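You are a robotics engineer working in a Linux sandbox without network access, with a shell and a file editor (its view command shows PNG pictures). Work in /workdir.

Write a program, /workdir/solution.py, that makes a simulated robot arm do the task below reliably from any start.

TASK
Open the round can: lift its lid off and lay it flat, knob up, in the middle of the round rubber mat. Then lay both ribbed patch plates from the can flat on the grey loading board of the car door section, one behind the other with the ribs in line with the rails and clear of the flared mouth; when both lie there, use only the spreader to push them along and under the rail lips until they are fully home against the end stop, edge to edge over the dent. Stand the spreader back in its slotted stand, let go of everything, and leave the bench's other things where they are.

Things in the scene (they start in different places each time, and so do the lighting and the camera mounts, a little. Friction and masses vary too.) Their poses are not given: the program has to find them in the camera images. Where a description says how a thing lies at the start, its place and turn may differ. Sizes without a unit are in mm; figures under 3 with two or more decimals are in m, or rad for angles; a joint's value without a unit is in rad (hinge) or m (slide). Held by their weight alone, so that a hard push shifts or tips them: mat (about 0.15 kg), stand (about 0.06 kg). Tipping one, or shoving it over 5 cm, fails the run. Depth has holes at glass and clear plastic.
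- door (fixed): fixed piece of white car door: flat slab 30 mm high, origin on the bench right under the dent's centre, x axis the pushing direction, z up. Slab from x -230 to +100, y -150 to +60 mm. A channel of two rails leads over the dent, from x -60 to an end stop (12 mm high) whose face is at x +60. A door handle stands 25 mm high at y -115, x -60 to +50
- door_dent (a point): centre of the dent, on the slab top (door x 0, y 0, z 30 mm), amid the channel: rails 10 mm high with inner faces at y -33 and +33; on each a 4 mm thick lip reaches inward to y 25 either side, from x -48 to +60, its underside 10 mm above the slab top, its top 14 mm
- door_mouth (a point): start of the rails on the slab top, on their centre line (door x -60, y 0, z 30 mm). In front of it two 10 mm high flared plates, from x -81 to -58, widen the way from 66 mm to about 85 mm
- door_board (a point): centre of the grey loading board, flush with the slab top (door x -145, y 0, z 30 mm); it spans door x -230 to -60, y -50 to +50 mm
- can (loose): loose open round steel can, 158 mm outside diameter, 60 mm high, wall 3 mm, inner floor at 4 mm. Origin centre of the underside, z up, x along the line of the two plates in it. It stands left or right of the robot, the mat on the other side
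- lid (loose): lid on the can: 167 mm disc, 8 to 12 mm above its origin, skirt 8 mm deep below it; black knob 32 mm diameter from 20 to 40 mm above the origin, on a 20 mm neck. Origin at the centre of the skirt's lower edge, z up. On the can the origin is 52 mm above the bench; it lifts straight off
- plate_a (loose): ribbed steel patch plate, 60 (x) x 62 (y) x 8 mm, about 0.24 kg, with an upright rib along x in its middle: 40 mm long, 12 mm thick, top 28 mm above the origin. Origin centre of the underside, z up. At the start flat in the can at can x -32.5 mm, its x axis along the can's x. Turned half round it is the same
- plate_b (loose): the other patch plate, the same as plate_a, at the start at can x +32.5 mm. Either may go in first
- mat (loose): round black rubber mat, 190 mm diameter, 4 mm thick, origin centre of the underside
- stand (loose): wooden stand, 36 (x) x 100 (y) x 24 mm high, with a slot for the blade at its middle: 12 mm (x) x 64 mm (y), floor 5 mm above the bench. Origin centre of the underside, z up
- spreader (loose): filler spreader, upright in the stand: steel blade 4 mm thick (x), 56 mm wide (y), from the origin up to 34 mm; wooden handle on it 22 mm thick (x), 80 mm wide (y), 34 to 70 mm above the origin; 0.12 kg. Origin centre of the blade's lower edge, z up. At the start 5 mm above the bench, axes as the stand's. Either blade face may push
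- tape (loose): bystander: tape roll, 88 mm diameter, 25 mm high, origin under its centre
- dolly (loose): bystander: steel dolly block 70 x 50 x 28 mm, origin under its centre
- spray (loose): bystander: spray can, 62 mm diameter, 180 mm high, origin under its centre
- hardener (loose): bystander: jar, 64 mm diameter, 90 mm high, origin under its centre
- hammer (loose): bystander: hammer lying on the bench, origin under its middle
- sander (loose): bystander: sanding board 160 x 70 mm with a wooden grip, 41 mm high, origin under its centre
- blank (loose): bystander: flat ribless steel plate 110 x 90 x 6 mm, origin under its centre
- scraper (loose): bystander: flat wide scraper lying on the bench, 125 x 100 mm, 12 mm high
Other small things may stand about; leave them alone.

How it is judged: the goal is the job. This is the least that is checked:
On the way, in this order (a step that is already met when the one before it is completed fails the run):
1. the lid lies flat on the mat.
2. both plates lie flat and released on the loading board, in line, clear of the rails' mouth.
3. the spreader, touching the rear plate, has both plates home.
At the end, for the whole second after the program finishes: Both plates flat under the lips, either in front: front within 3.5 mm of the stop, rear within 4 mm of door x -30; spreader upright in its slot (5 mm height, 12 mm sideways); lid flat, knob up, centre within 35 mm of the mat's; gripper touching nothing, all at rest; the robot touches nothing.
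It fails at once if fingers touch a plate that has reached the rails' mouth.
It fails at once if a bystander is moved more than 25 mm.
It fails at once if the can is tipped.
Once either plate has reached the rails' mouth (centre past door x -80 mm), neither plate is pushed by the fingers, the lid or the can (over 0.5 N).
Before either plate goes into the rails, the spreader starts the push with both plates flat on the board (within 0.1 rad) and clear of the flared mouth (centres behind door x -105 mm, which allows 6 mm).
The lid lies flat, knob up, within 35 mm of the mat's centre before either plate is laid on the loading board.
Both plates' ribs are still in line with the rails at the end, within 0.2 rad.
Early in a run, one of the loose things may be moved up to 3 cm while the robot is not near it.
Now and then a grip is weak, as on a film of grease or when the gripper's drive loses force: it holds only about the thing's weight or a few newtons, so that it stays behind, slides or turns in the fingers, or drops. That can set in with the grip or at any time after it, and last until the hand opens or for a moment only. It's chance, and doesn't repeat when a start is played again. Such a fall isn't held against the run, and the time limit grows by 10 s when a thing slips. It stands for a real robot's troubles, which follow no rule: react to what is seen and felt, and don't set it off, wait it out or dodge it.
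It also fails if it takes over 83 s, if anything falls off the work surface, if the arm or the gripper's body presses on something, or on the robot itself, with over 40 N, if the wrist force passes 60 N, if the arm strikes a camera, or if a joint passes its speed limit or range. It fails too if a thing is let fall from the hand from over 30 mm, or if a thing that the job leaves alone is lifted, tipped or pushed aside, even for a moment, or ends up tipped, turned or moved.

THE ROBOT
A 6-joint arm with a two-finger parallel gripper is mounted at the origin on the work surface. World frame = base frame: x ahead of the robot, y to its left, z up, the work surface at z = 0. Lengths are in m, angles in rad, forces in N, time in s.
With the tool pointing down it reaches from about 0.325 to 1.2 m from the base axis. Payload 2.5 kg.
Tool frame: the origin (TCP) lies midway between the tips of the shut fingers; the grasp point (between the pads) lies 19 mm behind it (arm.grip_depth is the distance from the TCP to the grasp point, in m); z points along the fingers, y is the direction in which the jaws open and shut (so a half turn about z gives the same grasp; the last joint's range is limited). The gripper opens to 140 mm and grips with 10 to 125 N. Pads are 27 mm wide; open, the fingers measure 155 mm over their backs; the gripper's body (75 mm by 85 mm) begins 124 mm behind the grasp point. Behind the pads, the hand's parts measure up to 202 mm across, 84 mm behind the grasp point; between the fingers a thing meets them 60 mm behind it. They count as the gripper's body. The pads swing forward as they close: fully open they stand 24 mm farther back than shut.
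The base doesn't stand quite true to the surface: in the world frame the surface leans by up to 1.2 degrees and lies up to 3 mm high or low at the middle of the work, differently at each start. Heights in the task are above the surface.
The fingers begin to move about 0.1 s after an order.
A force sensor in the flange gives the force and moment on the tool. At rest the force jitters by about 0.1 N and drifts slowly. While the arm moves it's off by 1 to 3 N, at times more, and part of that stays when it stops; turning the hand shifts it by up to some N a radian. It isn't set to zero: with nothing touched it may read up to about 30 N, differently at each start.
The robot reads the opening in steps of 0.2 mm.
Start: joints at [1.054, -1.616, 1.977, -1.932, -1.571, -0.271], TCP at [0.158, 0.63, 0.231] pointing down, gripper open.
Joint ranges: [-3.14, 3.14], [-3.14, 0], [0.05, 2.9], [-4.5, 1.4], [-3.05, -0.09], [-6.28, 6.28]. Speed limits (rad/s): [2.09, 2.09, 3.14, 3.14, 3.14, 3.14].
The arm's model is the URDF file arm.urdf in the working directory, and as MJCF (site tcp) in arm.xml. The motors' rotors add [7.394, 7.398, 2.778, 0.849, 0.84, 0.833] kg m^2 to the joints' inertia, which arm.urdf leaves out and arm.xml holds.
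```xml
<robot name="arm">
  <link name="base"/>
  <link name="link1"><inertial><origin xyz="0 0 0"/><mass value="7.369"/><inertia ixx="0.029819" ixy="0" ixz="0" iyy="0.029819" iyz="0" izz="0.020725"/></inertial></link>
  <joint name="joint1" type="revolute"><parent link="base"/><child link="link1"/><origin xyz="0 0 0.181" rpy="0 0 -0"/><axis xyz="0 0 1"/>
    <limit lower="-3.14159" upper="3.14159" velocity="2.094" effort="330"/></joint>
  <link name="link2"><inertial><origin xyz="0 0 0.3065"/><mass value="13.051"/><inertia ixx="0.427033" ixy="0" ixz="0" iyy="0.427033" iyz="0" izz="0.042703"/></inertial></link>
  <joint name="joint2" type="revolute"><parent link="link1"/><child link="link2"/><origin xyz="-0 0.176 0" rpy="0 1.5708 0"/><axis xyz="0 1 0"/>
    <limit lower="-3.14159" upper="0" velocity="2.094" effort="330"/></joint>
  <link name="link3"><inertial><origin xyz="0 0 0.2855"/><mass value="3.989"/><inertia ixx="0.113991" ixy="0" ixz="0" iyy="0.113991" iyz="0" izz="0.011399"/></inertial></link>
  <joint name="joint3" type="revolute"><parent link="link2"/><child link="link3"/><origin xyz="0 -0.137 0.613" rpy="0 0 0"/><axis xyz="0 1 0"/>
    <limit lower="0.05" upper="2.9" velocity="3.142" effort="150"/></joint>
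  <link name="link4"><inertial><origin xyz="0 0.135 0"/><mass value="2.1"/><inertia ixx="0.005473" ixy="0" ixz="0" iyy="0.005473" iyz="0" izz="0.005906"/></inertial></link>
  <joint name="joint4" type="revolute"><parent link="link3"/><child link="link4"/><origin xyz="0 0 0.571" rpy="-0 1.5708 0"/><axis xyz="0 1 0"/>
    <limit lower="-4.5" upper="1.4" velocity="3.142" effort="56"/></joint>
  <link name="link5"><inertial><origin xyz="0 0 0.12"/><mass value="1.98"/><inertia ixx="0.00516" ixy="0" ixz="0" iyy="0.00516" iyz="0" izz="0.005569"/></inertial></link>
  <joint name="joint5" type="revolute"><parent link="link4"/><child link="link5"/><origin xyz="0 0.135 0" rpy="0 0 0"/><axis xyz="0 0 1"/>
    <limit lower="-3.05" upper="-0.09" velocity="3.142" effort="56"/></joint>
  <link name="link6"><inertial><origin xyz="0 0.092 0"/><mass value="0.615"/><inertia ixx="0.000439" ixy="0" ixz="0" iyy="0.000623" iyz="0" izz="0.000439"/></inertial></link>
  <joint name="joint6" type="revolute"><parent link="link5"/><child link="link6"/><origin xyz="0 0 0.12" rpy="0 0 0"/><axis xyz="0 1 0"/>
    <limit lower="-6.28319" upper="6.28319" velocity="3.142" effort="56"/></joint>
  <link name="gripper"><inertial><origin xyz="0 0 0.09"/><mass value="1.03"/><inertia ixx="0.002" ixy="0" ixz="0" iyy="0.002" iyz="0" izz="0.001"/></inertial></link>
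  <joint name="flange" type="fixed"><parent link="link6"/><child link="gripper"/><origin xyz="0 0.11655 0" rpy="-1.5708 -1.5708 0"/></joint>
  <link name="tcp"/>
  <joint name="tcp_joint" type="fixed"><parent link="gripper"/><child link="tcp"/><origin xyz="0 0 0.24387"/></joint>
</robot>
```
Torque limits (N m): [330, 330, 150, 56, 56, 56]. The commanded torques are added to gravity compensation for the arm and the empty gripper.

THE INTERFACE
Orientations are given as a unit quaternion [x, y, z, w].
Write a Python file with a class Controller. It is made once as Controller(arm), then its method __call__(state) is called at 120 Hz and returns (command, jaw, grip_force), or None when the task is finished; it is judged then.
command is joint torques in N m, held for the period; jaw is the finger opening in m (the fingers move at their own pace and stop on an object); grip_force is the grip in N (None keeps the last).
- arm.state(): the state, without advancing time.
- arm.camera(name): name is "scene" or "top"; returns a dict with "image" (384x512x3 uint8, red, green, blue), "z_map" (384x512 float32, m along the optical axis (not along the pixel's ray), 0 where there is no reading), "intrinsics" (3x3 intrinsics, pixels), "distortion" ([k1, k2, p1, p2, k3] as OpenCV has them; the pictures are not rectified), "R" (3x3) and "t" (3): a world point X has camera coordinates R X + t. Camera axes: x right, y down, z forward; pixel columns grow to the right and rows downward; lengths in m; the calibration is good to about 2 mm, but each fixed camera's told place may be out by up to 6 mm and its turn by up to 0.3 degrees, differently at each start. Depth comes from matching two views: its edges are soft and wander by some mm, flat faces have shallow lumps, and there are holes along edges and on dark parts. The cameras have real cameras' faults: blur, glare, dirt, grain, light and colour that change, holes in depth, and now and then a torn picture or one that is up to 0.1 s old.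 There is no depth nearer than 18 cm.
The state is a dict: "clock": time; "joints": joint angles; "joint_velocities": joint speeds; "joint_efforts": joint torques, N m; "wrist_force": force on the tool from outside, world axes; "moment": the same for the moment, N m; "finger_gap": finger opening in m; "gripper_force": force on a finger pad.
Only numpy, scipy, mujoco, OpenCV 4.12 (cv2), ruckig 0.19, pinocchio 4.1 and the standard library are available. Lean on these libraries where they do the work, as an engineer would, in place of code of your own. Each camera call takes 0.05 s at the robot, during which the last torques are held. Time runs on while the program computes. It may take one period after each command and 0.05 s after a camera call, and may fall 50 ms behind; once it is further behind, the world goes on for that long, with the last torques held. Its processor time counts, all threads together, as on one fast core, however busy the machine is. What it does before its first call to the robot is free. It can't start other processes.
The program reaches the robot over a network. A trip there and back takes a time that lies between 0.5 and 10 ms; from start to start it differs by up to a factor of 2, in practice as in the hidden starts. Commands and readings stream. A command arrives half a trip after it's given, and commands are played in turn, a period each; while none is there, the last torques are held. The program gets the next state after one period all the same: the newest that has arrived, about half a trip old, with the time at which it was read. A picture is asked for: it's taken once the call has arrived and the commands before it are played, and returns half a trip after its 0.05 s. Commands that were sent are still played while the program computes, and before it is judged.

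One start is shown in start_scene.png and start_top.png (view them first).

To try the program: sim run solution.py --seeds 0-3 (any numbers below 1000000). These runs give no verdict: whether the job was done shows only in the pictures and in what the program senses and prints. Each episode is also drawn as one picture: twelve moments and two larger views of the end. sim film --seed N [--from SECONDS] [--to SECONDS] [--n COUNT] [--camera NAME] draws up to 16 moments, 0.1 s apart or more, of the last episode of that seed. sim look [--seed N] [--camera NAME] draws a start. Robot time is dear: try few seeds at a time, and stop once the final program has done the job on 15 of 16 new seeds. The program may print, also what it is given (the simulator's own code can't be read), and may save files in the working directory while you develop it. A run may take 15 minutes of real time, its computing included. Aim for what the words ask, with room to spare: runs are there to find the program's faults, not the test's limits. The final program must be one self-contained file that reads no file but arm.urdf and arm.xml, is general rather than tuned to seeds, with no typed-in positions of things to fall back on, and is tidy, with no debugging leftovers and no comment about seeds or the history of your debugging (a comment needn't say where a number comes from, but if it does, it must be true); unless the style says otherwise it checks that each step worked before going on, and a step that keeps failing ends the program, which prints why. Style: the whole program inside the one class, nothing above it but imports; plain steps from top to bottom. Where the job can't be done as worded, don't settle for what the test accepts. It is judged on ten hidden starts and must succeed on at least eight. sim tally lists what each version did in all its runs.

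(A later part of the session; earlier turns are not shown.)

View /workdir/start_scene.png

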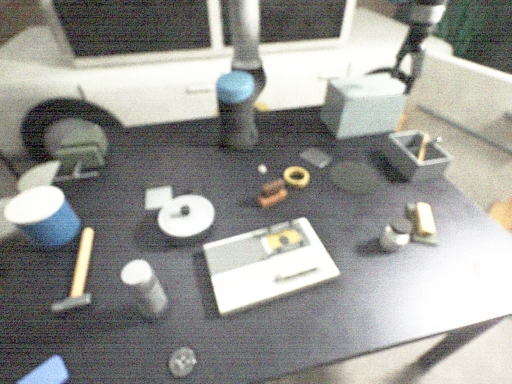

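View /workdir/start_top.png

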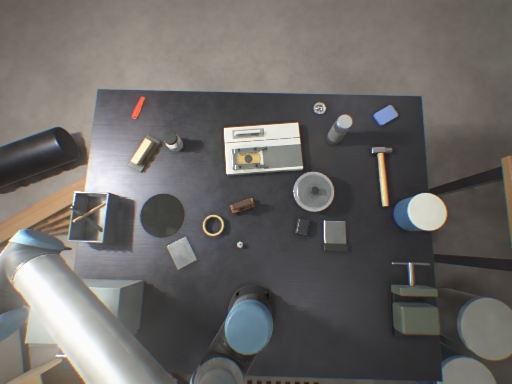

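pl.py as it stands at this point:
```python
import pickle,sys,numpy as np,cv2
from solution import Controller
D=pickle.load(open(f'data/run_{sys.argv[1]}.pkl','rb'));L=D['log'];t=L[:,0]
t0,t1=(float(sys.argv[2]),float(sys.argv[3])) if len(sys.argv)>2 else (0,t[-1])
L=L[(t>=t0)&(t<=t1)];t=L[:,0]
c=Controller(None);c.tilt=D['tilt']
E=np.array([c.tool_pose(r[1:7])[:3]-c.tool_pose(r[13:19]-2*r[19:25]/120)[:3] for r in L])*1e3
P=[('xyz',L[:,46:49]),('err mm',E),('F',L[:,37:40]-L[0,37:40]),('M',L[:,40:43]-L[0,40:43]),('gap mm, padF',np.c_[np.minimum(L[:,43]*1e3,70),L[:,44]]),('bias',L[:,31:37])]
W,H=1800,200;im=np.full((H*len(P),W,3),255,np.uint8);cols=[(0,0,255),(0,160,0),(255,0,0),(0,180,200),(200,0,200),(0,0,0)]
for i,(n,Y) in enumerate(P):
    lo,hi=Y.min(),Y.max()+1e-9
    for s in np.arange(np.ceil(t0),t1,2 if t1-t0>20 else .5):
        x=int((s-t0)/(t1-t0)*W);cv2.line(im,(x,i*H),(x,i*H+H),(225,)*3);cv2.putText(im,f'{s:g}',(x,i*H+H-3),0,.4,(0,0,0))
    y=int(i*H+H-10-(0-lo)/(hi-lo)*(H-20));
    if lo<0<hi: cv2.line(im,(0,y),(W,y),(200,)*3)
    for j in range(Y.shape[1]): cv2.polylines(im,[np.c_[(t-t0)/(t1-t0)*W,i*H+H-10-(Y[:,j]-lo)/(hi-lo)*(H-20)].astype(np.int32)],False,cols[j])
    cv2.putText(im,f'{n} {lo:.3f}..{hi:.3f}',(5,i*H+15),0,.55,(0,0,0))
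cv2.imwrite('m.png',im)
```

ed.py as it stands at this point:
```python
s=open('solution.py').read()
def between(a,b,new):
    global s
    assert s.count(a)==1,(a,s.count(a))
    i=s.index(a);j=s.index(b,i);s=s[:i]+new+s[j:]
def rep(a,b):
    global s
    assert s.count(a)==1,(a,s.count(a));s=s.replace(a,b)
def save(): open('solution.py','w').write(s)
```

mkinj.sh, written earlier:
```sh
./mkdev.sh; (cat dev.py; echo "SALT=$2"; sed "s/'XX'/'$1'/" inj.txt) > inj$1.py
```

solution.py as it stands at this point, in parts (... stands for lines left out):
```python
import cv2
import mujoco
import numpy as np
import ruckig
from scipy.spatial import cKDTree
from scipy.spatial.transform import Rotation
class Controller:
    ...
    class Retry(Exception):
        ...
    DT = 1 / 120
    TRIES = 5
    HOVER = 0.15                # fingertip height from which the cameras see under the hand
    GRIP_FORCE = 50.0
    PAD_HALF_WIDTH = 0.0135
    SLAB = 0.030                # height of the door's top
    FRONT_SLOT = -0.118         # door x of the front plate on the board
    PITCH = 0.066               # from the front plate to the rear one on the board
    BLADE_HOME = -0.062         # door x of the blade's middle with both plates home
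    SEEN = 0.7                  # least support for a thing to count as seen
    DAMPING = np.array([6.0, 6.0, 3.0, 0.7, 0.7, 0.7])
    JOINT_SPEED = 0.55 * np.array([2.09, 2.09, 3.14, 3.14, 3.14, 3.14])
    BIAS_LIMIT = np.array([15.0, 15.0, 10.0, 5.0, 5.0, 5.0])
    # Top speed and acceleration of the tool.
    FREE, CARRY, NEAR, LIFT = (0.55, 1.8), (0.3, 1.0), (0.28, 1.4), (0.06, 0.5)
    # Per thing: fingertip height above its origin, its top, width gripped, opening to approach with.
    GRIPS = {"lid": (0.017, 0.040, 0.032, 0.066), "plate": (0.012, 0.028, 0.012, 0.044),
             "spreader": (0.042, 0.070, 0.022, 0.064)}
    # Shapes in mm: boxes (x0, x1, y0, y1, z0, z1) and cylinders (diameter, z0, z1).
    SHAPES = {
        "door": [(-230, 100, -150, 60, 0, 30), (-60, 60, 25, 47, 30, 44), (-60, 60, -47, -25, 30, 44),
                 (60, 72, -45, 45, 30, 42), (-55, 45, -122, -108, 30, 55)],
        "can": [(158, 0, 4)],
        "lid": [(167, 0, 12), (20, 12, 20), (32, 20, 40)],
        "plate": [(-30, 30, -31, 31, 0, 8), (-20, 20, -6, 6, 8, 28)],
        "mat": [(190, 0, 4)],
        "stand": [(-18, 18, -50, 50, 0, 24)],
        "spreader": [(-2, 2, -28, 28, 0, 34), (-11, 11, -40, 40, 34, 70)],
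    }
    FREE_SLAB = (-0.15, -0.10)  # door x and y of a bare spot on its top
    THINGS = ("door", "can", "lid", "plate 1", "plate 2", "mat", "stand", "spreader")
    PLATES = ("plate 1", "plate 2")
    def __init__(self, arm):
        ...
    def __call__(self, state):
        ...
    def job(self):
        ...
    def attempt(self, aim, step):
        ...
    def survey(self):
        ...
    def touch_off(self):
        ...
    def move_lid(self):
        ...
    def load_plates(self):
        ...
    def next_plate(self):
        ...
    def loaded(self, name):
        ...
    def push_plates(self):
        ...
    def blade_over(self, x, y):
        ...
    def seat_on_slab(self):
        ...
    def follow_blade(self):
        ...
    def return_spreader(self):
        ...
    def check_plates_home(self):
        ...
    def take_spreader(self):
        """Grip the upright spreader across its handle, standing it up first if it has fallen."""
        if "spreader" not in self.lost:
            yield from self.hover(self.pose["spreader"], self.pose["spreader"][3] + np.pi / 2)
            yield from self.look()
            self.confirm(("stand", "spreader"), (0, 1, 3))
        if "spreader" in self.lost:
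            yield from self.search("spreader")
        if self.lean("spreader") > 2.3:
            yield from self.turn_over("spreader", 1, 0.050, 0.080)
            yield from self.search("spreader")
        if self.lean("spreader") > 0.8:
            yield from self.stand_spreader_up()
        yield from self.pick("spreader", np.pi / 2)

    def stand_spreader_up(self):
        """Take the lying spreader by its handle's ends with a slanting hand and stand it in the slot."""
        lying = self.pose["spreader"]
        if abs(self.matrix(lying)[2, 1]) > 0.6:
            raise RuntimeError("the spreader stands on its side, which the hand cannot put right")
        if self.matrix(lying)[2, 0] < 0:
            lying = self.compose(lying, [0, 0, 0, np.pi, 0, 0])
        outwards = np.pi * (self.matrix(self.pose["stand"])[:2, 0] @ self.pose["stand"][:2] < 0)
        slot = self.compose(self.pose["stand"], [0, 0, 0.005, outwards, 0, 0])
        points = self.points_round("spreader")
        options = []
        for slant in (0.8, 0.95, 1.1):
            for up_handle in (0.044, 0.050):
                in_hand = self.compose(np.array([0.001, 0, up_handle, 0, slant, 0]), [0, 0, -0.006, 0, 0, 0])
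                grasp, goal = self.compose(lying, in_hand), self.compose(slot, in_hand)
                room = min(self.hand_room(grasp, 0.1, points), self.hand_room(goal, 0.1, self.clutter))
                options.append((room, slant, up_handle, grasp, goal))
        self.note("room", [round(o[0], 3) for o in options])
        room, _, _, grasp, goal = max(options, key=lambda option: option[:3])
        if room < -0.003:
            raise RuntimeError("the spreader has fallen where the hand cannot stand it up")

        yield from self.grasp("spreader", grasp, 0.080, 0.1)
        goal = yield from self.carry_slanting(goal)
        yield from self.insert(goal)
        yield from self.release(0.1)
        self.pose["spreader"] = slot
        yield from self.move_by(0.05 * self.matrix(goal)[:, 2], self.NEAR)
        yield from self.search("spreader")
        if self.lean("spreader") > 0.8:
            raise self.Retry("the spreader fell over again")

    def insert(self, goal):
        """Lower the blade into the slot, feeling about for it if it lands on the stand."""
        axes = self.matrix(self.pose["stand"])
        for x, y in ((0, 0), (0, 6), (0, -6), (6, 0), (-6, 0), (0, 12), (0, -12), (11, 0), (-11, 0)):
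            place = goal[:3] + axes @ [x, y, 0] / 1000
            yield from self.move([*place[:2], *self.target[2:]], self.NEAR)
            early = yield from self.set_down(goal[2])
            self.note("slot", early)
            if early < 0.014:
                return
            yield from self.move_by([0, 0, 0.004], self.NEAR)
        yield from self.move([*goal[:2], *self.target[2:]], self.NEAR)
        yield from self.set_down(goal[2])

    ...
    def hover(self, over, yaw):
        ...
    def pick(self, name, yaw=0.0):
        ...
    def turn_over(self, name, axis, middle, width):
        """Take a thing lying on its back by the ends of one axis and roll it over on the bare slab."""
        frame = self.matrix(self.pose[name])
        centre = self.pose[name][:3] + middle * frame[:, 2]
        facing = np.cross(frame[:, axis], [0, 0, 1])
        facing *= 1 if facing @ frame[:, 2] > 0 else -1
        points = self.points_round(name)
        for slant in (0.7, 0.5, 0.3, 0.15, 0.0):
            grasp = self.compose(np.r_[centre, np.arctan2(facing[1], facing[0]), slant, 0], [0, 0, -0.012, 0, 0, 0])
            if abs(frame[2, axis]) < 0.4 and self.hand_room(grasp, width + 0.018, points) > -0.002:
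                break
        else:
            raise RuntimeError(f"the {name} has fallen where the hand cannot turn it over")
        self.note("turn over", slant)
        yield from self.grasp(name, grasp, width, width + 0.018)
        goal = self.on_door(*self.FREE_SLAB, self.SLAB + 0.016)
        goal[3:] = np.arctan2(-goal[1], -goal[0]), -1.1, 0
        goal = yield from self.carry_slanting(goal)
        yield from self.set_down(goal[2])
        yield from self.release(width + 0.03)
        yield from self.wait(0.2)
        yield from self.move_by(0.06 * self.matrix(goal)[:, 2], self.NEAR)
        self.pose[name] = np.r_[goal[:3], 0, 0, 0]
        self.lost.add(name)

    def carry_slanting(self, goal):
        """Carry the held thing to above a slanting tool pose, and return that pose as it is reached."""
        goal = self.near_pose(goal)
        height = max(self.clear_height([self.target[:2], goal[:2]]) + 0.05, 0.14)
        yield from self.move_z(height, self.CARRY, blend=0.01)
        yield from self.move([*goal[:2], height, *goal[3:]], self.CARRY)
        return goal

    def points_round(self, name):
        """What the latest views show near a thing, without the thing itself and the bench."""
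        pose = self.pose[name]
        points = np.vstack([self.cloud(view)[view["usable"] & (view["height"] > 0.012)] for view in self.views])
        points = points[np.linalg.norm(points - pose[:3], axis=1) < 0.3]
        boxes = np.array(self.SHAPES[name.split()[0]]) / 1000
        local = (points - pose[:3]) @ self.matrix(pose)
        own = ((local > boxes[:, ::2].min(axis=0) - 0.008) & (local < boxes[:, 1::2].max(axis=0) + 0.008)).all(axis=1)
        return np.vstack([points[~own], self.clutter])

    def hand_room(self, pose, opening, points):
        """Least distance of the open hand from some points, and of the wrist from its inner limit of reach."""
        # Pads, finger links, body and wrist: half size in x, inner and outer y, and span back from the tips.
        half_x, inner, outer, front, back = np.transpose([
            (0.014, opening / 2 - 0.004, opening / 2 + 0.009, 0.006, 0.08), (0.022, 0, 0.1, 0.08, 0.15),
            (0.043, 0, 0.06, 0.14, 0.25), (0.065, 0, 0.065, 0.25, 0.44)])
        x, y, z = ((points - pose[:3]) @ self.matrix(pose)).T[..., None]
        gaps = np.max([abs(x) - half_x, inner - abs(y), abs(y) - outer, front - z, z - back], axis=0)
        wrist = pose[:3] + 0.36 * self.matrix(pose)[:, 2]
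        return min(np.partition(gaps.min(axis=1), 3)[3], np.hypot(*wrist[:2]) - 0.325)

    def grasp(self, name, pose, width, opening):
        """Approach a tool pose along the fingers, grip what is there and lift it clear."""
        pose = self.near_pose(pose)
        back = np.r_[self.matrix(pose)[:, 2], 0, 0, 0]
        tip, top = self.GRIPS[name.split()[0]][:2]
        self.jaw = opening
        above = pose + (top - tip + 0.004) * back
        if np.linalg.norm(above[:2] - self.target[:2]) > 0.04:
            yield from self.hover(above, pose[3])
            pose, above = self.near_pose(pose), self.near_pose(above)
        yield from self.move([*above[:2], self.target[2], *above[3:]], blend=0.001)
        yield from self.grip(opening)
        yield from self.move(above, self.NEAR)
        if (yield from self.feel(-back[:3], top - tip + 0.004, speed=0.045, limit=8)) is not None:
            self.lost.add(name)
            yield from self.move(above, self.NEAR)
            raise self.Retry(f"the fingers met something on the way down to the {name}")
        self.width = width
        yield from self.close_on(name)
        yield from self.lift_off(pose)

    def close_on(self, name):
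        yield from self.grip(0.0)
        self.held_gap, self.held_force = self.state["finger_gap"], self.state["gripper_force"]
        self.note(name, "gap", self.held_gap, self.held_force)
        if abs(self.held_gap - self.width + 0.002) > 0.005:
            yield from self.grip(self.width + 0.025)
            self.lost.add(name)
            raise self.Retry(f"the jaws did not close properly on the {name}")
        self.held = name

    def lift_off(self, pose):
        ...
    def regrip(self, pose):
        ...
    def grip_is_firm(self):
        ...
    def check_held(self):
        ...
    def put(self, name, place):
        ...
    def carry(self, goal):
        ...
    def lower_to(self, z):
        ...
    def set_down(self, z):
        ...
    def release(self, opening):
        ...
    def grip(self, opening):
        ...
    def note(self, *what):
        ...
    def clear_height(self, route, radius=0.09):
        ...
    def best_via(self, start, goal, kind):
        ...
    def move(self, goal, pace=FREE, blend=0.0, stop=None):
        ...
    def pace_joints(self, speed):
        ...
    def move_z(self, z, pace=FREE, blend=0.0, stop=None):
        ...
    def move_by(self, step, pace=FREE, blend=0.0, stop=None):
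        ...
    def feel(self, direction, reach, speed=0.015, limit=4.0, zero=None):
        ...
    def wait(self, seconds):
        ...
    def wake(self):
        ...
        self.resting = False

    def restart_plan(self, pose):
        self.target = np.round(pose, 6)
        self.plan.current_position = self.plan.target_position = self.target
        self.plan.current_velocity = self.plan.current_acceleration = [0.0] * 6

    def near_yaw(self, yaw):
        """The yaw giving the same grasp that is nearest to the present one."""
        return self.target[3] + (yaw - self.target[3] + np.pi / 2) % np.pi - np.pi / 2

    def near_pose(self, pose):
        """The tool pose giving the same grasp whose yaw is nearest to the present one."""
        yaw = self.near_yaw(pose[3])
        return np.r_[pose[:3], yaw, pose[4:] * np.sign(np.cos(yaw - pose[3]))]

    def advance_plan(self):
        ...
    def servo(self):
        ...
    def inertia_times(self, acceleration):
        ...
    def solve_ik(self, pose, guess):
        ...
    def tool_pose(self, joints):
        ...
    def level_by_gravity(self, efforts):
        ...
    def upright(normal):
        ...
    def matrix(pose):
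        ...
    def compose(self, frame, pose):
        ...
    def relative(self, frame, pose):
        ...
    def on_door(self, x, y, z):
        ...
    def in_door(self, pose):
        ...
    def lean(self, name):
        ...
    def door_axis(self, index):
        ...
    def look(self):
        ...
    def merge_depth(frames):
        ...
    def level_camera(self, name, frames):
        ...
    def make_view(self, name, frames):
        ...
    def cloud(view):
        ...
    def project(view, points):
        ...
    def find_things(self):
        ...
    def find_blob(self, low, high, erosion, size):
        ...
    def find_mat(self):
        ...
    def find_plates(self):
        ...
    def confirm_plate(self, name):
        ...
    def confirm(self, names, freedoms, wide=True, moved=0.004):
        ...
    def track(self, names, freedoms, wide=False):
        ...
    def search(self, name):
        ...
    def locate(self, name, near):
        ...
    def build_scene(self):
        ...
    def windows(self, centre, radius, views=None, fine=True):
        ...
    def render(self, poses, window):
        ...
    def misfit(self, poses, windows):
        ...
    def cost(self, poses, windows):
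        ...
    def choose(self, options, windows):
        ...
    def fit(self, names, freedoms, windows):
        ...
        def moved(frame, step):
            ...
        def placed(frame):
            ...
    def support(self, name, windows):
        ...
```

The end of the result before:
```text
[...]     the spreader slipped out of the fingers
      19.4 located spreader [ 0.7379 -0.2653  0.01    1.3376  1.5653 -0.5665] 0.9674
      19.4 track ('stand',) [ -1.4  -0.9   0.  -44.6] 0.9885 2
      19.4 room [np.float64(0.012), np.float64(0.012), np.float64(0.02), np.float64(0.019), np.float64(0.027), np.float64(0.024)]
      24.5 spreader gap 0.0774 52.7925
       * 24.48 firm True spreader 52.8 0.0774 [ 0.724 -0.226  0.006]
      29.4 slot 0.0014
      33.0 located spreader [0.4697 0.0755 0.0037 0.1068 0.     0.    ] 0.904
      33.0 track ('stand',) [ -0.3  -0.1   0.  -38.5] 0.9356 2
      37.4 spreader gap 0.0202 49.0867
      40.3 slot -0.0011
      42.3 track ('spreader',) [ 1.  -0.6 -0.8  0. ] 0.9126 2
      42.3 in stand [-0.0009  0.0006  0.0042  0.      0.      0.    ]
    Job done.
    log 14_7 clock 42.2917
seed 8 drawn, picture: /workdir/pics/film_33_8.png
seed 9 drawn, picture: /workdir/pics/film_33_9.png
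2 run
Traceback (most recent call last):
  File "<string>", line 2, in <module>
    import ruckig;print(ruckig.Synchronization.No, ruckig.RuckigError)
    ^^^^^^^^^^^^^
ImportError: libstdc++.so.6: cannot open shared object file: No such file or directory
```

```bash
cd /workdir; python pl.py 7_2 31 37; python -c "
import pickle,numpy as np
np.set_printoptions(precision=4,suppress=True,linewidth=150)
L=pickle.load(open('data/run_15_-3.pkl','rb'))['log'];k=(L[:,0]>37.2)&(L[:,0]<37.6);print(L[k][::3][:,[0,37,38,39,43,44,48]])"; sim film --seed 8 --from 28 --to 46 --n 16
```

View /workdir/m.png

```text
[[37.2083 -1.2679 -1.0933  0.6583  0.044   0.0001  0.025 ]
 [37.2333 -4.1978  1.2821 16.2254  0.044   6.1658  0.0238]
 [37.2583 -1.7451  1.5999 11.8178  0.044   4.9052  0.0229]
 [37.2833 -4.0592  2.1563 14.1708  0.044   7.171   0.0226]
 [37.3083 -3.4126  0.698   7.695   0.044   4.0669  0.023 ]
 [37.3333 -1.5507 -0.7954  2.5751  0.044   1.4562  0.0238]
 [37.3583 -0.0125 -0.724   1.3917  0.044   0.3205  0.0245]
 [37.3833 -0.6051 -0.9111  1.6898  0.044   0.0827  0.0247]
 [37.4083 -0.0737 -1.2545  2.1042  0.044   0.8009  0.0247]
 [37.4333  0.5796 -1.252   3.1765  0.044   1.3224  0.0248]
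 [37.4583 -0.0631 -1.093  -0.1452  0.044   0.7498  0.0253]
 [37.4833 -1.5767 -1.689  -0.6633  0.044   0.      0.0263]
 [37.5083 -1.5288 -1.6587  0.105   0.044   0.      0.0277]
 [37.5333 -1.3771 -1.3158  0.1412  0.044   0.      0.0294]
 [37.5583 -1.6257 -1.1889  0.7445  0.044   0.      0.0309]
 [37.5833 -1.0437 -0.7759  1.574   0.044   0.      0.0322]]
picture: /workdir/pics/part_3_8.png
```

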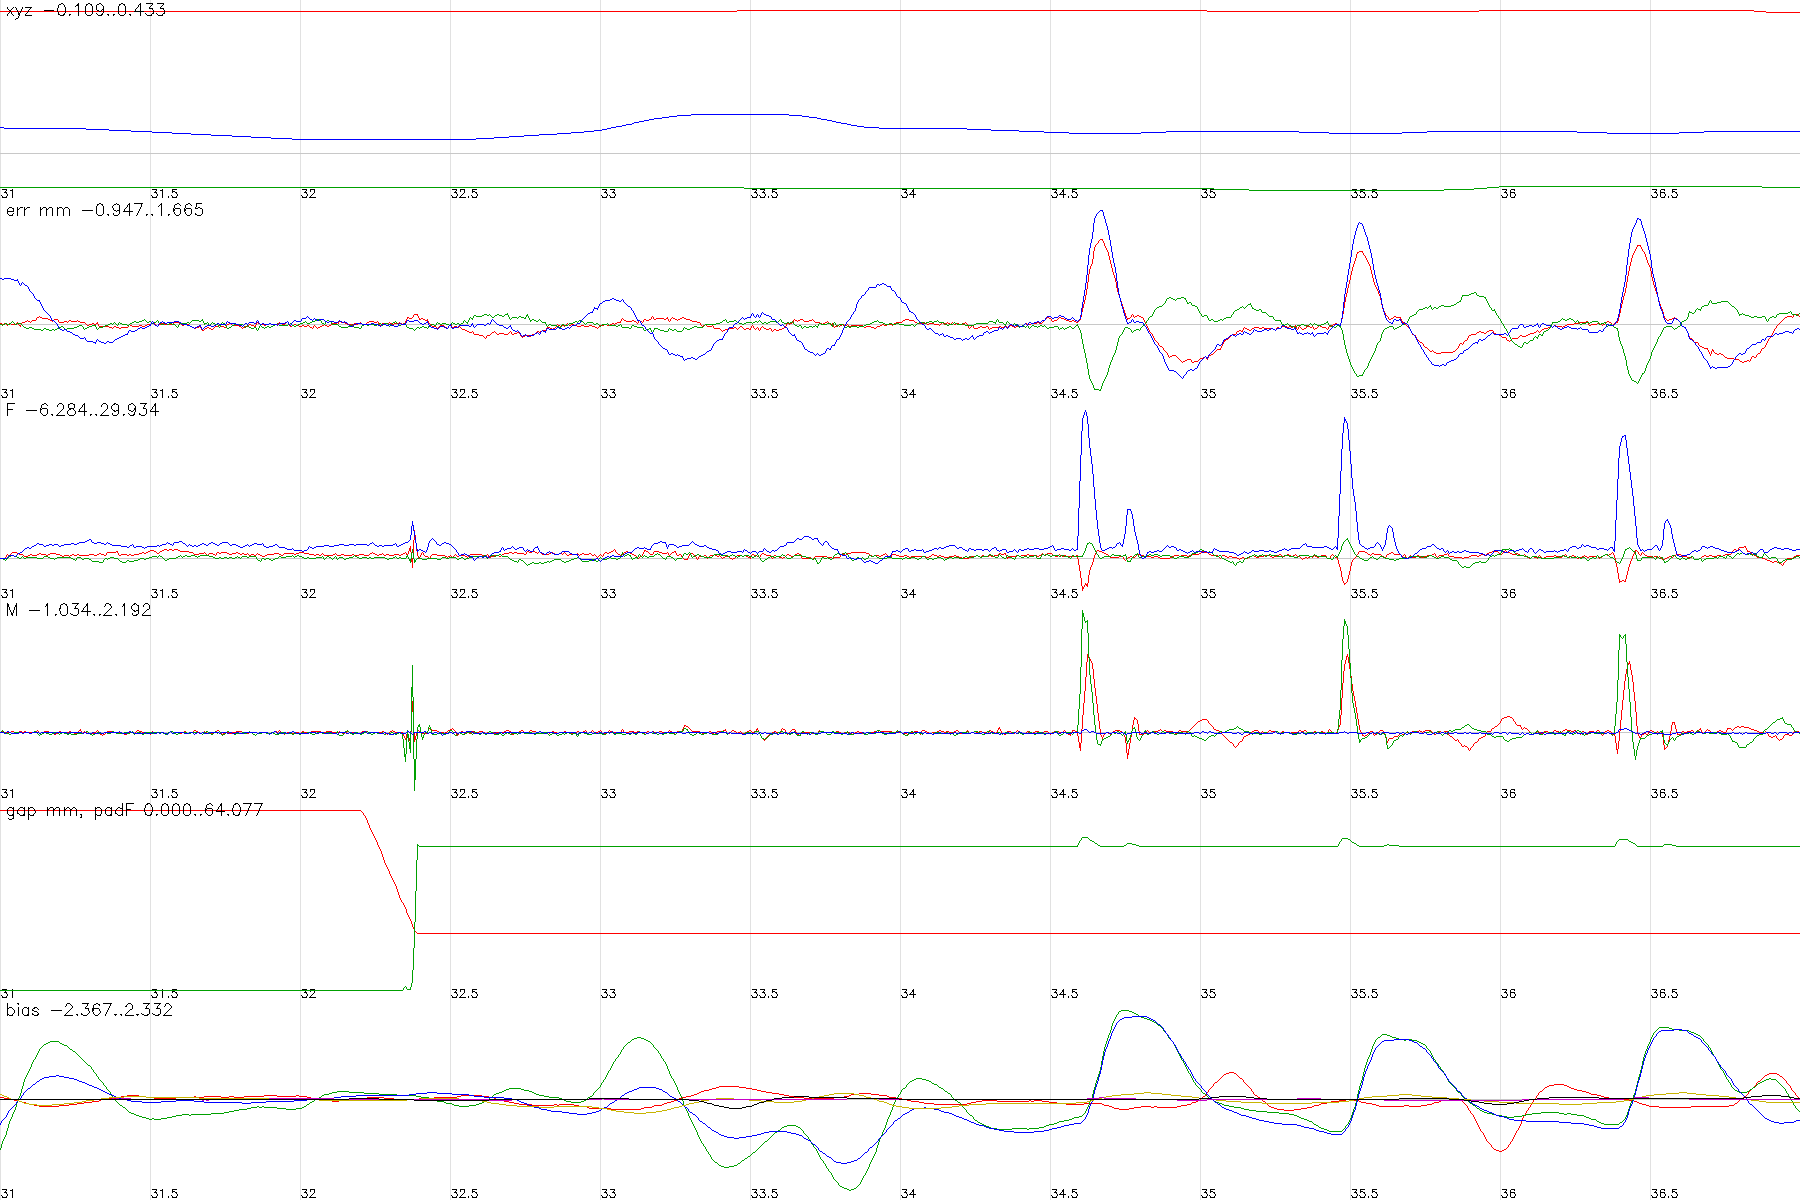

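```bash
cd /workdir; python -c "
import cv2,numpy as np,pickle
np.set_printoptions(precision=4,suppress=True,linewidth=150)
a=cv2.imread('pics/part_3_8.png');print(a.shape)
T=[cv2.resize(a[r*225+70:r*225+150,c*300+100:c*300+190],None,fx=4,fy=4,interpolation=cv2.INTER_CUBIC) for r in range(4) for c in range(4)]
cv2.imwrite('m.png',np.vstack([np.hstack(T[i*4:i*4+4]) for i in range(4)]))
D=pickle.load(open('data/run_7_2.pkl','rb'))
for t,v,p in D['looks']: print(t,p['stand'],p['spreader'])
L=D['log'];k=(L[:,0]>41.5)&(L[:,0]<45);print(L[k][::12][:,[0,37,38,39,43,44,46,47,48,49]])"
```

View /workdir/m.png

```text
(900, 1200, 3)
0.1 [ 0.4304 -0.1031  0.      2.726   0.      0.    ] [ 0.4304 -0.1031  0.005   2.726   0.      0.    ]
10.8833 [ 0.4304 -0.1031  0.      2.726   0.      0.    ] [ 0.4304 -0.1031  0.005   2.726   0.      0.    ]
16.7 [ 0.4304 -0.1031  0.      2.726   0.      0.    ] [ 0.6991 -0.096   0.0105  1.9662  1.5252 -1.6884]
28.4667 [ 0.4304 -0.1031  0.      2.726   0.      0.    ] [ 0.4285 -0.1004  0.0015  2.7839  0.      0.    ]
46.05 [ 0.4304 -0.1031  0.      2.726   0.      0.    ] [ 0.4274 -0.1032  0.0034  2.726   0.      0.    ]
[[41.5083 -2.9814  1.6055  2.1711  0.0202 51.0285  0.4231 -0.0999  0.0663 -5.1279]
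 [41.6083  0.1136  0.2848  3.0928  0.0202 51.0335  0.434  -0.1047  0.0663 -5.1279]
 [41.7083  0.6616  0.4609  3.1883  0.0202 51.0354  0.4403 -0.1074  0.0663 -5.1279]
 [41.8083 -1.3701  1.096   2.4739  0.0202 51.0303  0.4404 -0.1075  0.0663 -5.1279]
 [41.9083 -0.8248  0.6826  3.3836  0.0202 51.0311  0.4404 -0.1075  0.066  -5.1279]
 [42.0083 -0.4265  1.1261  2.3501  0.0202 51.0306  0.4404 -0.1075  0.0631 -5.1279]
 [42.1083 -0.104   0.2212  2.8871  0.0202 51.0742  0.4404 -0.1075  0.061  -5.1279]
 [42.2083 -0.8451  1.6217 13.5972  0.0202 52.1741  0.4404 -0.1075  0.0623 -5.1279]
 [42.3083 -0.9827  1.4243  2.6644  0.0202 51.0275  0.4404 -0.1075  0.065  -5.1279]
 [42.4083 -1.0144  0.7685  2.4671  0.0202 51.0282  0.4404 -0.1075  0.0663 -5.1279]
 [42.5083  0.2411 -0.6985  2.553   0.0202 51.0304  0.4367 -0.1059  0.0663 -5.1279]
 [42.6083 -2.2305  1.1311  2.767   0.0202 51.0297  0.4307 -0.1032  0.0663 -5.1279]
 [42.7083 -0.3399  0.721   3.4789  0.0202 51.0315  0.4304 -0.1031  0.0663 -5.1279]
 [42.8083 -0.9725  0.4958  3.2597  0.0202 51.0308  0.4304 -0.1031  0.0661 -5.1279]
 [42.9083 -0.2663  0.5128  3.0992  0.0202 51.0303  0.4304 -0.1031  0.0637 -5.1279]
 [43.0083 -0.6224  1.5409  3.2619  0.0202 51.0311  0.4304 -0.1031  0.0602 -5.1279]
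 [43.1083 -0.4171  0.1316  3.233   0.0202 51.0305  0.4304 -0.1031  0.0567 -5.1279]
 [43.2083 -0.7289  0.6292  3.2861  0.0202 51.0298  0.4304 -0.1031  0.0532 -5.1279]
 [43.3083 -0.2299  0.3491  2.7092  0.0202 51.0298  0.4304 -0.1031  0.0499 -5.1279]
 [43.4083 -0.8765  0.499   2.8339  0.0202 51.0269  0.4304 -0.1031  0.049  -5.1279]
 [43.5083 -0.9802  1.0182  2.8971  0.0202 51.0264  0.4304 -0.1031  0.049  -5.1279]
 [43.6083 -0.7689  0.8226  2.6901  0.0202 51.0271  0.4304 -0.1031  0.048  -5.1279]
 [43.7083 -0.7542  0.8531  2.9564  0.0202 51.027   0.4304 -0.1031  0.0465 -5.1279]
 [43.8083 -0.7511  0.8783  3.2574  0.0202 51.028   0.4304 -0.1031  0.045  -5.1279]
 [43.9083 -0.8903  1.047   3.476   0.0202 51.0281  0.4304 -0.1031  0.0435 -5.1279]
 [44.0083 -1.1413  1.1552  3.5827  0.0202 51.0333  0.4304 -0.1031  0.0434 -5.1279]
 [44.1083 -0.9043  1.2875  3.0588  0.0202 51.157   0.4304 -0.1031  0.0436 -5.1279]
 [44.2083 -0.8129  1.1615  4.2409  0.0202 51.264   0.4304 -0.1031  0.0436 -5.1279]
 [44.3083 -0.5245  1.0487  2.9804  0.0202 51.1628  0.4304 -0.1031  0.0436 -5.1279]
 [44.4083 -0.636   1.2081  3.1422  0.0202 51.1578  0.4304 -0.1031  0.0436 -5.1279]
 [44.5083 -0.7642  0.9075  2.7931  0.0204 45.5082  0.4304 -0.1031  0.0436 -5.1279]
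 [44.6083  0.0372  0.7836  3.2644  0.0218  4.6721  0.4304 -0.1031  0.0436 -5.1279]
 [44.7083 -0.6798  1.1378  4.2426  0.0234  0.      0.4304 -0.1031  0.0436 -5.1279]
 [44.8083 -0.7661  1.156   3.956   0.0235  0.      0.4304 -0.1031  0.0436 -5.1279]
 [44.9083 -0.6033  1.0178  4.1201  0.0235  0.      0.4304 -0.1031  0.0436 -5.1279]]
```

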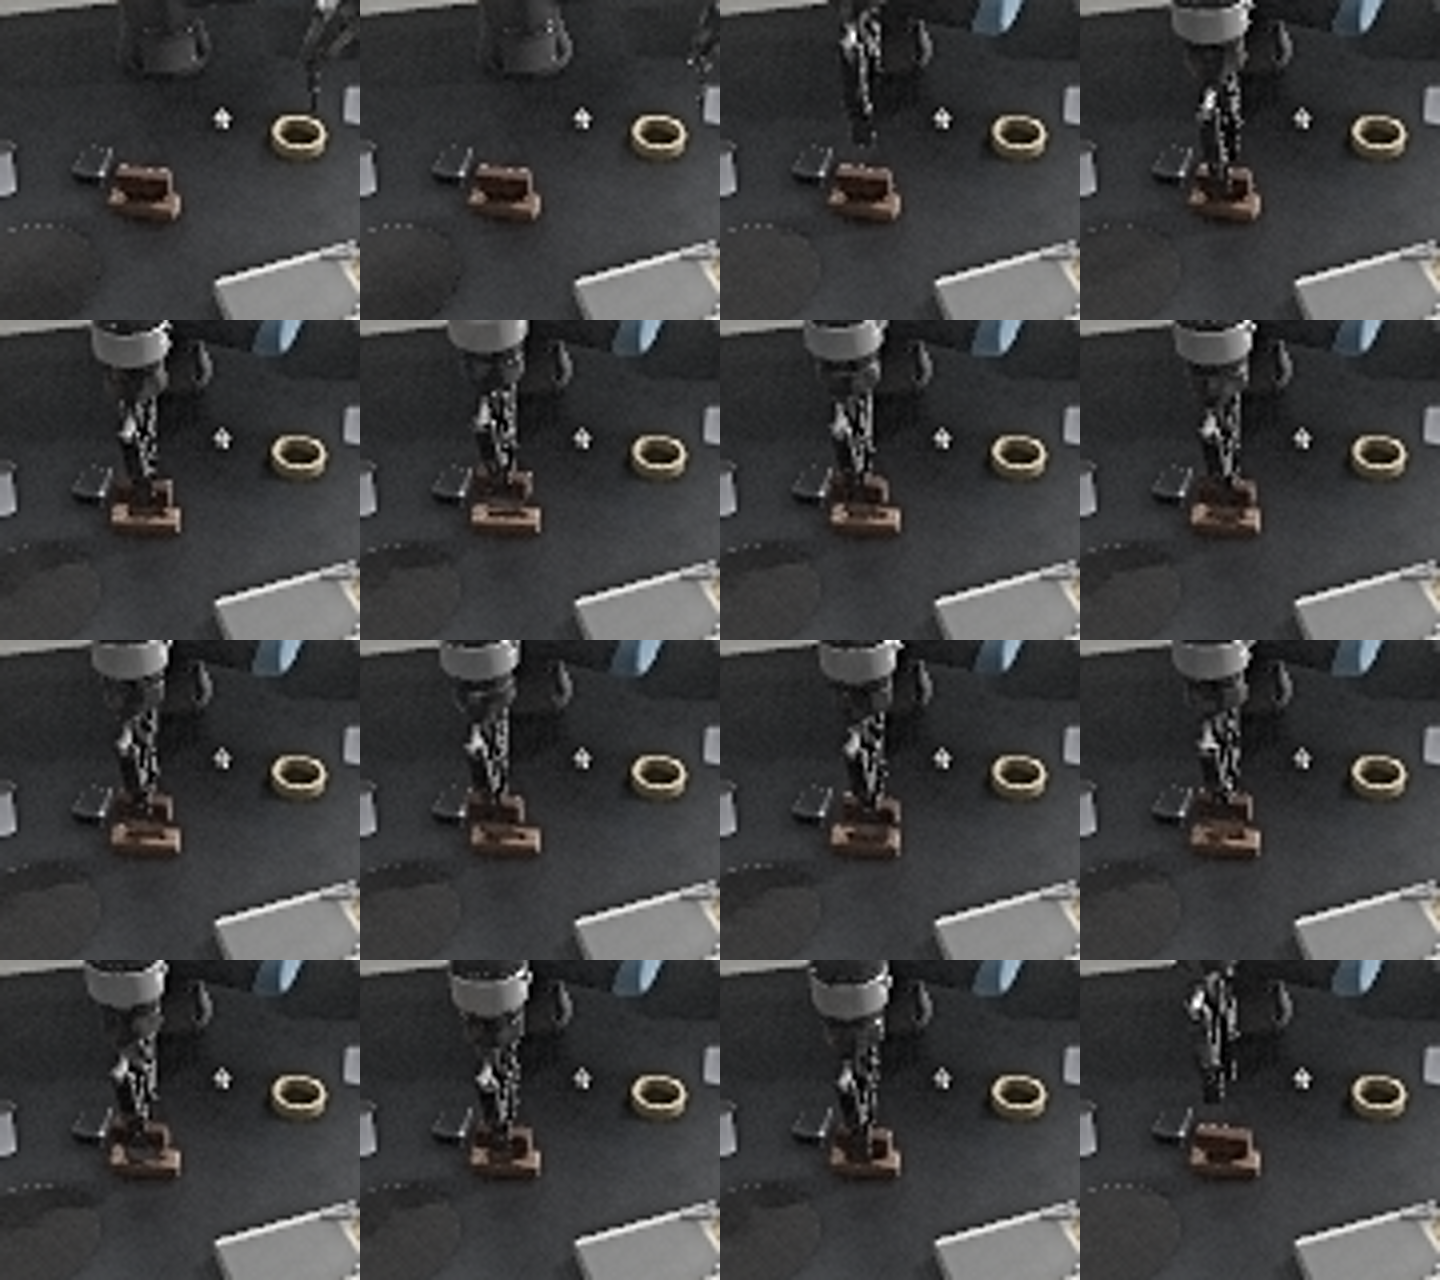

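```bash
cd /workdir; cat > edit5.py <<'E'
from ed import *
rep('''        yield from self.pick("spreader", np.pi / 2)''','''        off = self.pose["spreader"] - self.pose["stand"]
        if np.linalg.norm(off[:3]) < 0.012 and self.lean("spreader") < 0.05:
            self.pose["spreader"][2] = 0.005
            self.pose["stand"][:2] = self.pose["spreader"][:2]      # the blade is known to fit in here
        yield from self.pick("spreader", np.pi / 2)''')
rep("((0, 0), (0, 6), (0, -6), (6, 0), (-6, 0), (0, 12), (0, -12), (11, 0), (-11, 0))","((0, 0), (0, 6), (0, -6), (4, 4), (-4, -4), (4, -4), (-4, 4), (0, 12), (0, -12))")
rep('''        yield from self.grasp("spreader", grasp, 0.080, 0.1)
        goal = yield from self.carry_slanting(goal)
''','''        goal = yield from self.take_slanting("spreader", grasp, goal, 0.080)
''')
rep('''self.hand_room(grasp, 0.1, points), self.hand_room(goal, 0.1, self.clutter))''','''self.hand_room(grasp, 0.080, points), self.hand_room(goal, 0.080, self.clutter))''')
rep('''        yield from self.grasp(name, grasp, width, width + 0.018)
''','')
rep("goal = yield from self.carry_slanting(goal)\n        yield from self.set_down","goal = yield from self.take_slanting(name, grasp, goal, width)\n        yield from self.set_down")
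rep("self.hand_room(grasp, width + 0.018, points)","self.hand_room(grasp, width, points)")
rep("def hand_room(self, pose, opening, points):","def hand_room(self, pose, width, points):")
rep("(0.014, opening / 2 - 0.004, opening / 2 + 0.009, 0.006, 0.08)","(0.014, width / 2 + 0.004, width / 2 + 0.018, 0.006, 0.08)")
between("    def carry_slanting","    def points_round",'''    def take_slanting(self, name, grasp, goal, width):
        """Grip a thing at one tool pose and bring it to above another. Returns the latter as the hand has it."""
        used = yield from self.grasp(name, grasp, width, width + 0.018)
        goal = self.compose(goal, self.relative(grasp, used))
        goal[3] = self.near_yaw(goal[3], 2 * np.pi)
        height = max(self.clear_height([used[:2], goal[:2]]) + 0.05, 0.14)
        yield from self.move_z(height, self.CARRY, blend=0.01)
        yield from self.move([*goal[:2], height, *goal[3:]], self.CARRY)
        return goal

''')
between("    def grasp(self","    def close_on",'''    def grasp(self, name, pose, width, opening):
        """Approach a tool pose along the fingers, grip what is there and lift it clear. Returns the pose used."""
        pose = self.near_pose(pose)
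        back = self.matrix(pose)[:, 2]
        tip, top = self.GRIPS[name.split()[0]][:2]
        reach = top - tip + 0.004
        above = pose + np.r_[reach * back, 0, 0, 0]
        self.jaw = opening
        if np.linalg.norm(above[:2] - self.target[:2]) > 0.04:
            yield from self.hover(above, pose[3])
        yield from self.move([*above[:2], self.target[2], *above[3:]], blend=0.001)
        for gap in (opening, width + 0.009):
            yield from self.grip(gap)
            yield from self.move(above, self.NEAR)
            if (yield from self.feel(-back, reach, speed=0.045, limit=8)) is None:
                break
            yield from self.move(above, self.NEAR)
        else:
            self.lost.add(name)
            raise self.Retry(f"the fingers met something on the way down to the {name}")
        self.width = width
        yield from self.close_on(name)
        yield from self.lift_off(pose)
        return pose

''')
rep("(0.012, 0.028, 0.012, 0.044)","(0.012, 0.028, 0.012, 0.038)")
between("    def near_yaw","    def near_pose",'''    def near_yaw(self, yaw, period=np.pi):
        """The equivalent yaw nearest to the present one that does not wind up the last joint."""
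        yaw = self.target[3] + (yaw - self.target[3] + period / 2) % period - period / 2
        return yaw if abs(yaw) < 4.8 else yaw - np.sign(yaw) * period

''')
save()
E
python edit5.py; sh mkinj.sh A 0; sh mkinj.sh B 3; sim run injA.py --seeds 6-7 | grep -v " gap \| mat \|track" & sim run injB.py --seeds 10-11 | grep -v " mat \|track" > b.txt; wait; cat b.txt
```

```text
seed 6: ran (70.91 s, 3.81 s of it while the program computed)
  peaks (forces smoothed over 0.04 s; joint_speed as a share of its limit): {'wrist_N': 20.76, 'joint_speed': 0.55}
  printed:
      9.5 touch [ 0.0013 -0.0019 -0.0003]
    INJECT lid 15.6083 [ 0.569 -0.018  0.131 -1.619  0.     0.   ]
       * 15.72 firm False lid 32.2 0.0301 [0.569 0.015 0.131]
    15.9 s: the lid slipped out of the fingers
      17.4 located lid [ 0.5533  0.0662  0.0266 -0.3902 -0.2975  0.1501] 0.9752
       * 21.77 firm True lid 50.6 0.0289 [0.548 0.066 0.043]
      25.5 lid down 0.0009 0.0289 50.3412
      26.5 plates [np.float64(0.93), np.float64(0.96)]
    INJECT plate 1 32.6083 [ 0.528 -0.222  0.088 -0.494  0.     0.   ]
       * 32.72 firm False plate 1 36.5 0.0102 [ 0.54  -0.201  0.088]
    32.9 s: the plate 1 slipped out of the fingers
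      34.6 located plate 1 [ 0.5311 -0.1666  0.0012  2.4175  0.      0.    ] 0.9318
       * 38.07 firm True plate 1 50.4 0.0094 [ 0.531 -0.167  0.013]
      41.2 plate 1 down 0.0002 0.0094 48.7334
      42.2 plate 1 [-0.1157 -0.0005  0.03   -0.0559  0.      0.    ]
    INJECT plate 2 48.0917 [ 0.553 -0.169  0.088 -0.98   0.     0.   ]
       * 48.2 firm False plate 2 36.1 0.0102 [ 0.568 -0.158  0.088]
    48.4 s: the plate 2 slipped out of the fingers
      49.9 located plate 2 [ 0.5918 -0.2317  0.0288 -1.3919 -0.0169  3.1291] 0.9672
      49.9 turn over 0.7
       * 54.79 firm True plate 2 50.7 0.0576 [ 0.599 -0.23   0.016]
    59.4 s: plate 2 lay on its back and had to be turned over
      61.4 located plate 2 [ 0.7658 -0.0861  0.0303 -1.7078  0.      0.    ] 0.9696
      68.2 plate 2 down 0.0005 0.0091 51.7573
      69.2 plate 2 [-0.1836 -0.0016  0.03    0.0456  0.      0.    ]
    Job done.
    log 15_-3 clock 69.1917
seed 7: ran (41.4 s, 4.18 s of it while the program computed)
  peaks (forces smoothed over 0.04 s; joint_speed as a share of its limit): {'wrist_N': 18.59, 'joint_speed': 0.55}
  printed:
      9.6 touch [ 0.0027 -0.001  -0.0014]
       * 13.93 firm False lid 38.0 0.0297 [0.592 0.326 0.073]
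    14.2 s: the grip on the lid is weak; gripping anew
       * 14.97 firm True lid 49.5 0.0291 [0.592 0.326 0.069]
    INJECT lid 16.0833 [ 0.588  0.316  0.191 -1.684  0.     0.   ]
       * 16.19 firm False lid 32.3 0.0301 [0.584 0.295 0.191]
    16.4 s: the lid slipped out of the fingers
      17.6 located lid [0.528  0.1216 0.022  1.3597 0.0021 0.0606] 0.9391
    22.0 s: the jaws did not close properly on the lid
      23.7 located lid [ 0.5259  0.1222  0.0207 -0.1567  0.      0.    ] 0.9299
    28.0 s: the jaws did not close properly on the lid
      29.7 located lid [0.5257 0.1226 0.0204 0.0927 0.     0.    ] 0.9295
    34.2 s: the jaws did not close properly on the lid
      35.8 located lid [0.5255 0.122  0.0205 0.3619 0.     0.    ] 0.9287
    40.0 s: the jaws did not close properly on the lid
    Stopped: could not lid in 5 attempts
    log -9_-16 clock 40.025
seed 6 drawn, picture: /workdir/pics/film_35_6.png
seed 7 drawn, picture: /workdir/pics/film_35_7.png
2 run
seed 10: ran (41.7 s, 1.88 s of it while the program computed)
  peaks (forces smoothed over 0.04 s; joint_speed as a share of its limit): {'wrist_N': 22.54, 'joint_speed': 0.55}
  printed:
      9.6 touch [-0.0012  0.0024 -0.0012]
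      13.8 spreader gap 0.02 48.978
    INJECT spreader 15.15 [ 0.525 -0.143  0.118 -2.647  0.     0.   ]
       * 15.26 firm False spreader 27.5 0.021 [ 0.541 -0.157  0.118]
    the spreader slipped out of the fingers
      17.1 located spreader [ 0.6039 -0.2238  0.0098 -0.4186  1.5115  1.4835] 0.9842
      17.1 room [np.float64(-0.015), np.float64(-0.015), np.float64(-0.008), np.float64(-0.008), np.float64(-0.0), np.float64(-0.004)]
      22.5 spreader gap 0.0774 52.7591
       * 22.51 firm True spreader 52.8 0.0774 [ 0.591 -0.263  0.006]
      27.3 slot -0.0006
      30.7 located spreader [ 0.436  -0.0603  0.0051  2.7476  0.      0.    ] 0.8551
      35.0 spreader gap 0.02 49.1049
      37.9 slot 0.0001
      39.9 in stand [0.0016 0.0005 0.0051 0.     0.     0.    ]
    Job done.
    log 14_-8 clock 39.9167
seed 11: ran (36.16 s, 2.62 s of it while the program computed)
  peaks (forces smoothed over 0.04 s; joint_speed as a share of its limit): {'wrist_N': 19.96, 'joint_speed': 0.55}
  printed:
      9.4 touch [ 0.0032  0.0016 -0.002 ]
      13.5 spreader gap 0.02 49.0452
    INJECT spreader 15.3167 [ 0.587 -0.105  0.118 -0.217  0.     0.   ]
       * 15.43 firm False spreader 27.5 0.021 [ 0.593 -0.111  0.118]
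    the spreader slipped out of the fingers
      17.3 located spreader [ 0.5486 -0.1242  0.0389  1.4885  1.5239 -0.0677] 0.9529
      17.3 room [np.float64(0.003), np.float64(0.002), np.float64(0.004), np.float64(0.003), np.float64(0.005), np.float64(0.004)]
      21.6 spreader gap 0.0774 52.1642
       * 21.65 firm True spreader 52.2 0.0774 [ 0.549 -0.083  0.036]
       * 25.65 firm False spreader 40.9 0.0781 [0.409 0.101 0.054]
       * 26.18 firm True spreader 52.3 0.0771 [0.409 0.101 0.046]
      26.3 slot 0.0001
      29.8 located spreader [ 0.326   0.0761  0.0249 -3.1112  1.4592  2.9696] 0.8615
    29.8 s: the spreader fell over again
      33.7 located spreader [0.3263 0.0768 0.0245 2.931  1.4706 2.7473] 0.8553
      33.7 room [np.float64(-0.005), np.float64(-0.005), np.float64(-0.006), np.float64(-0.005), np.float64(-0.006), np.float64(-0.005)]
    Stopped: the spreader has fallen where the hand cannot stand it up
    log -7_7 clock 33.6583
seed 10 drawn, picture: /workdir/pics/film_37_10.png
seed 11 drawn, picture: /workdir/pics/film_37_11.png
2 run
```

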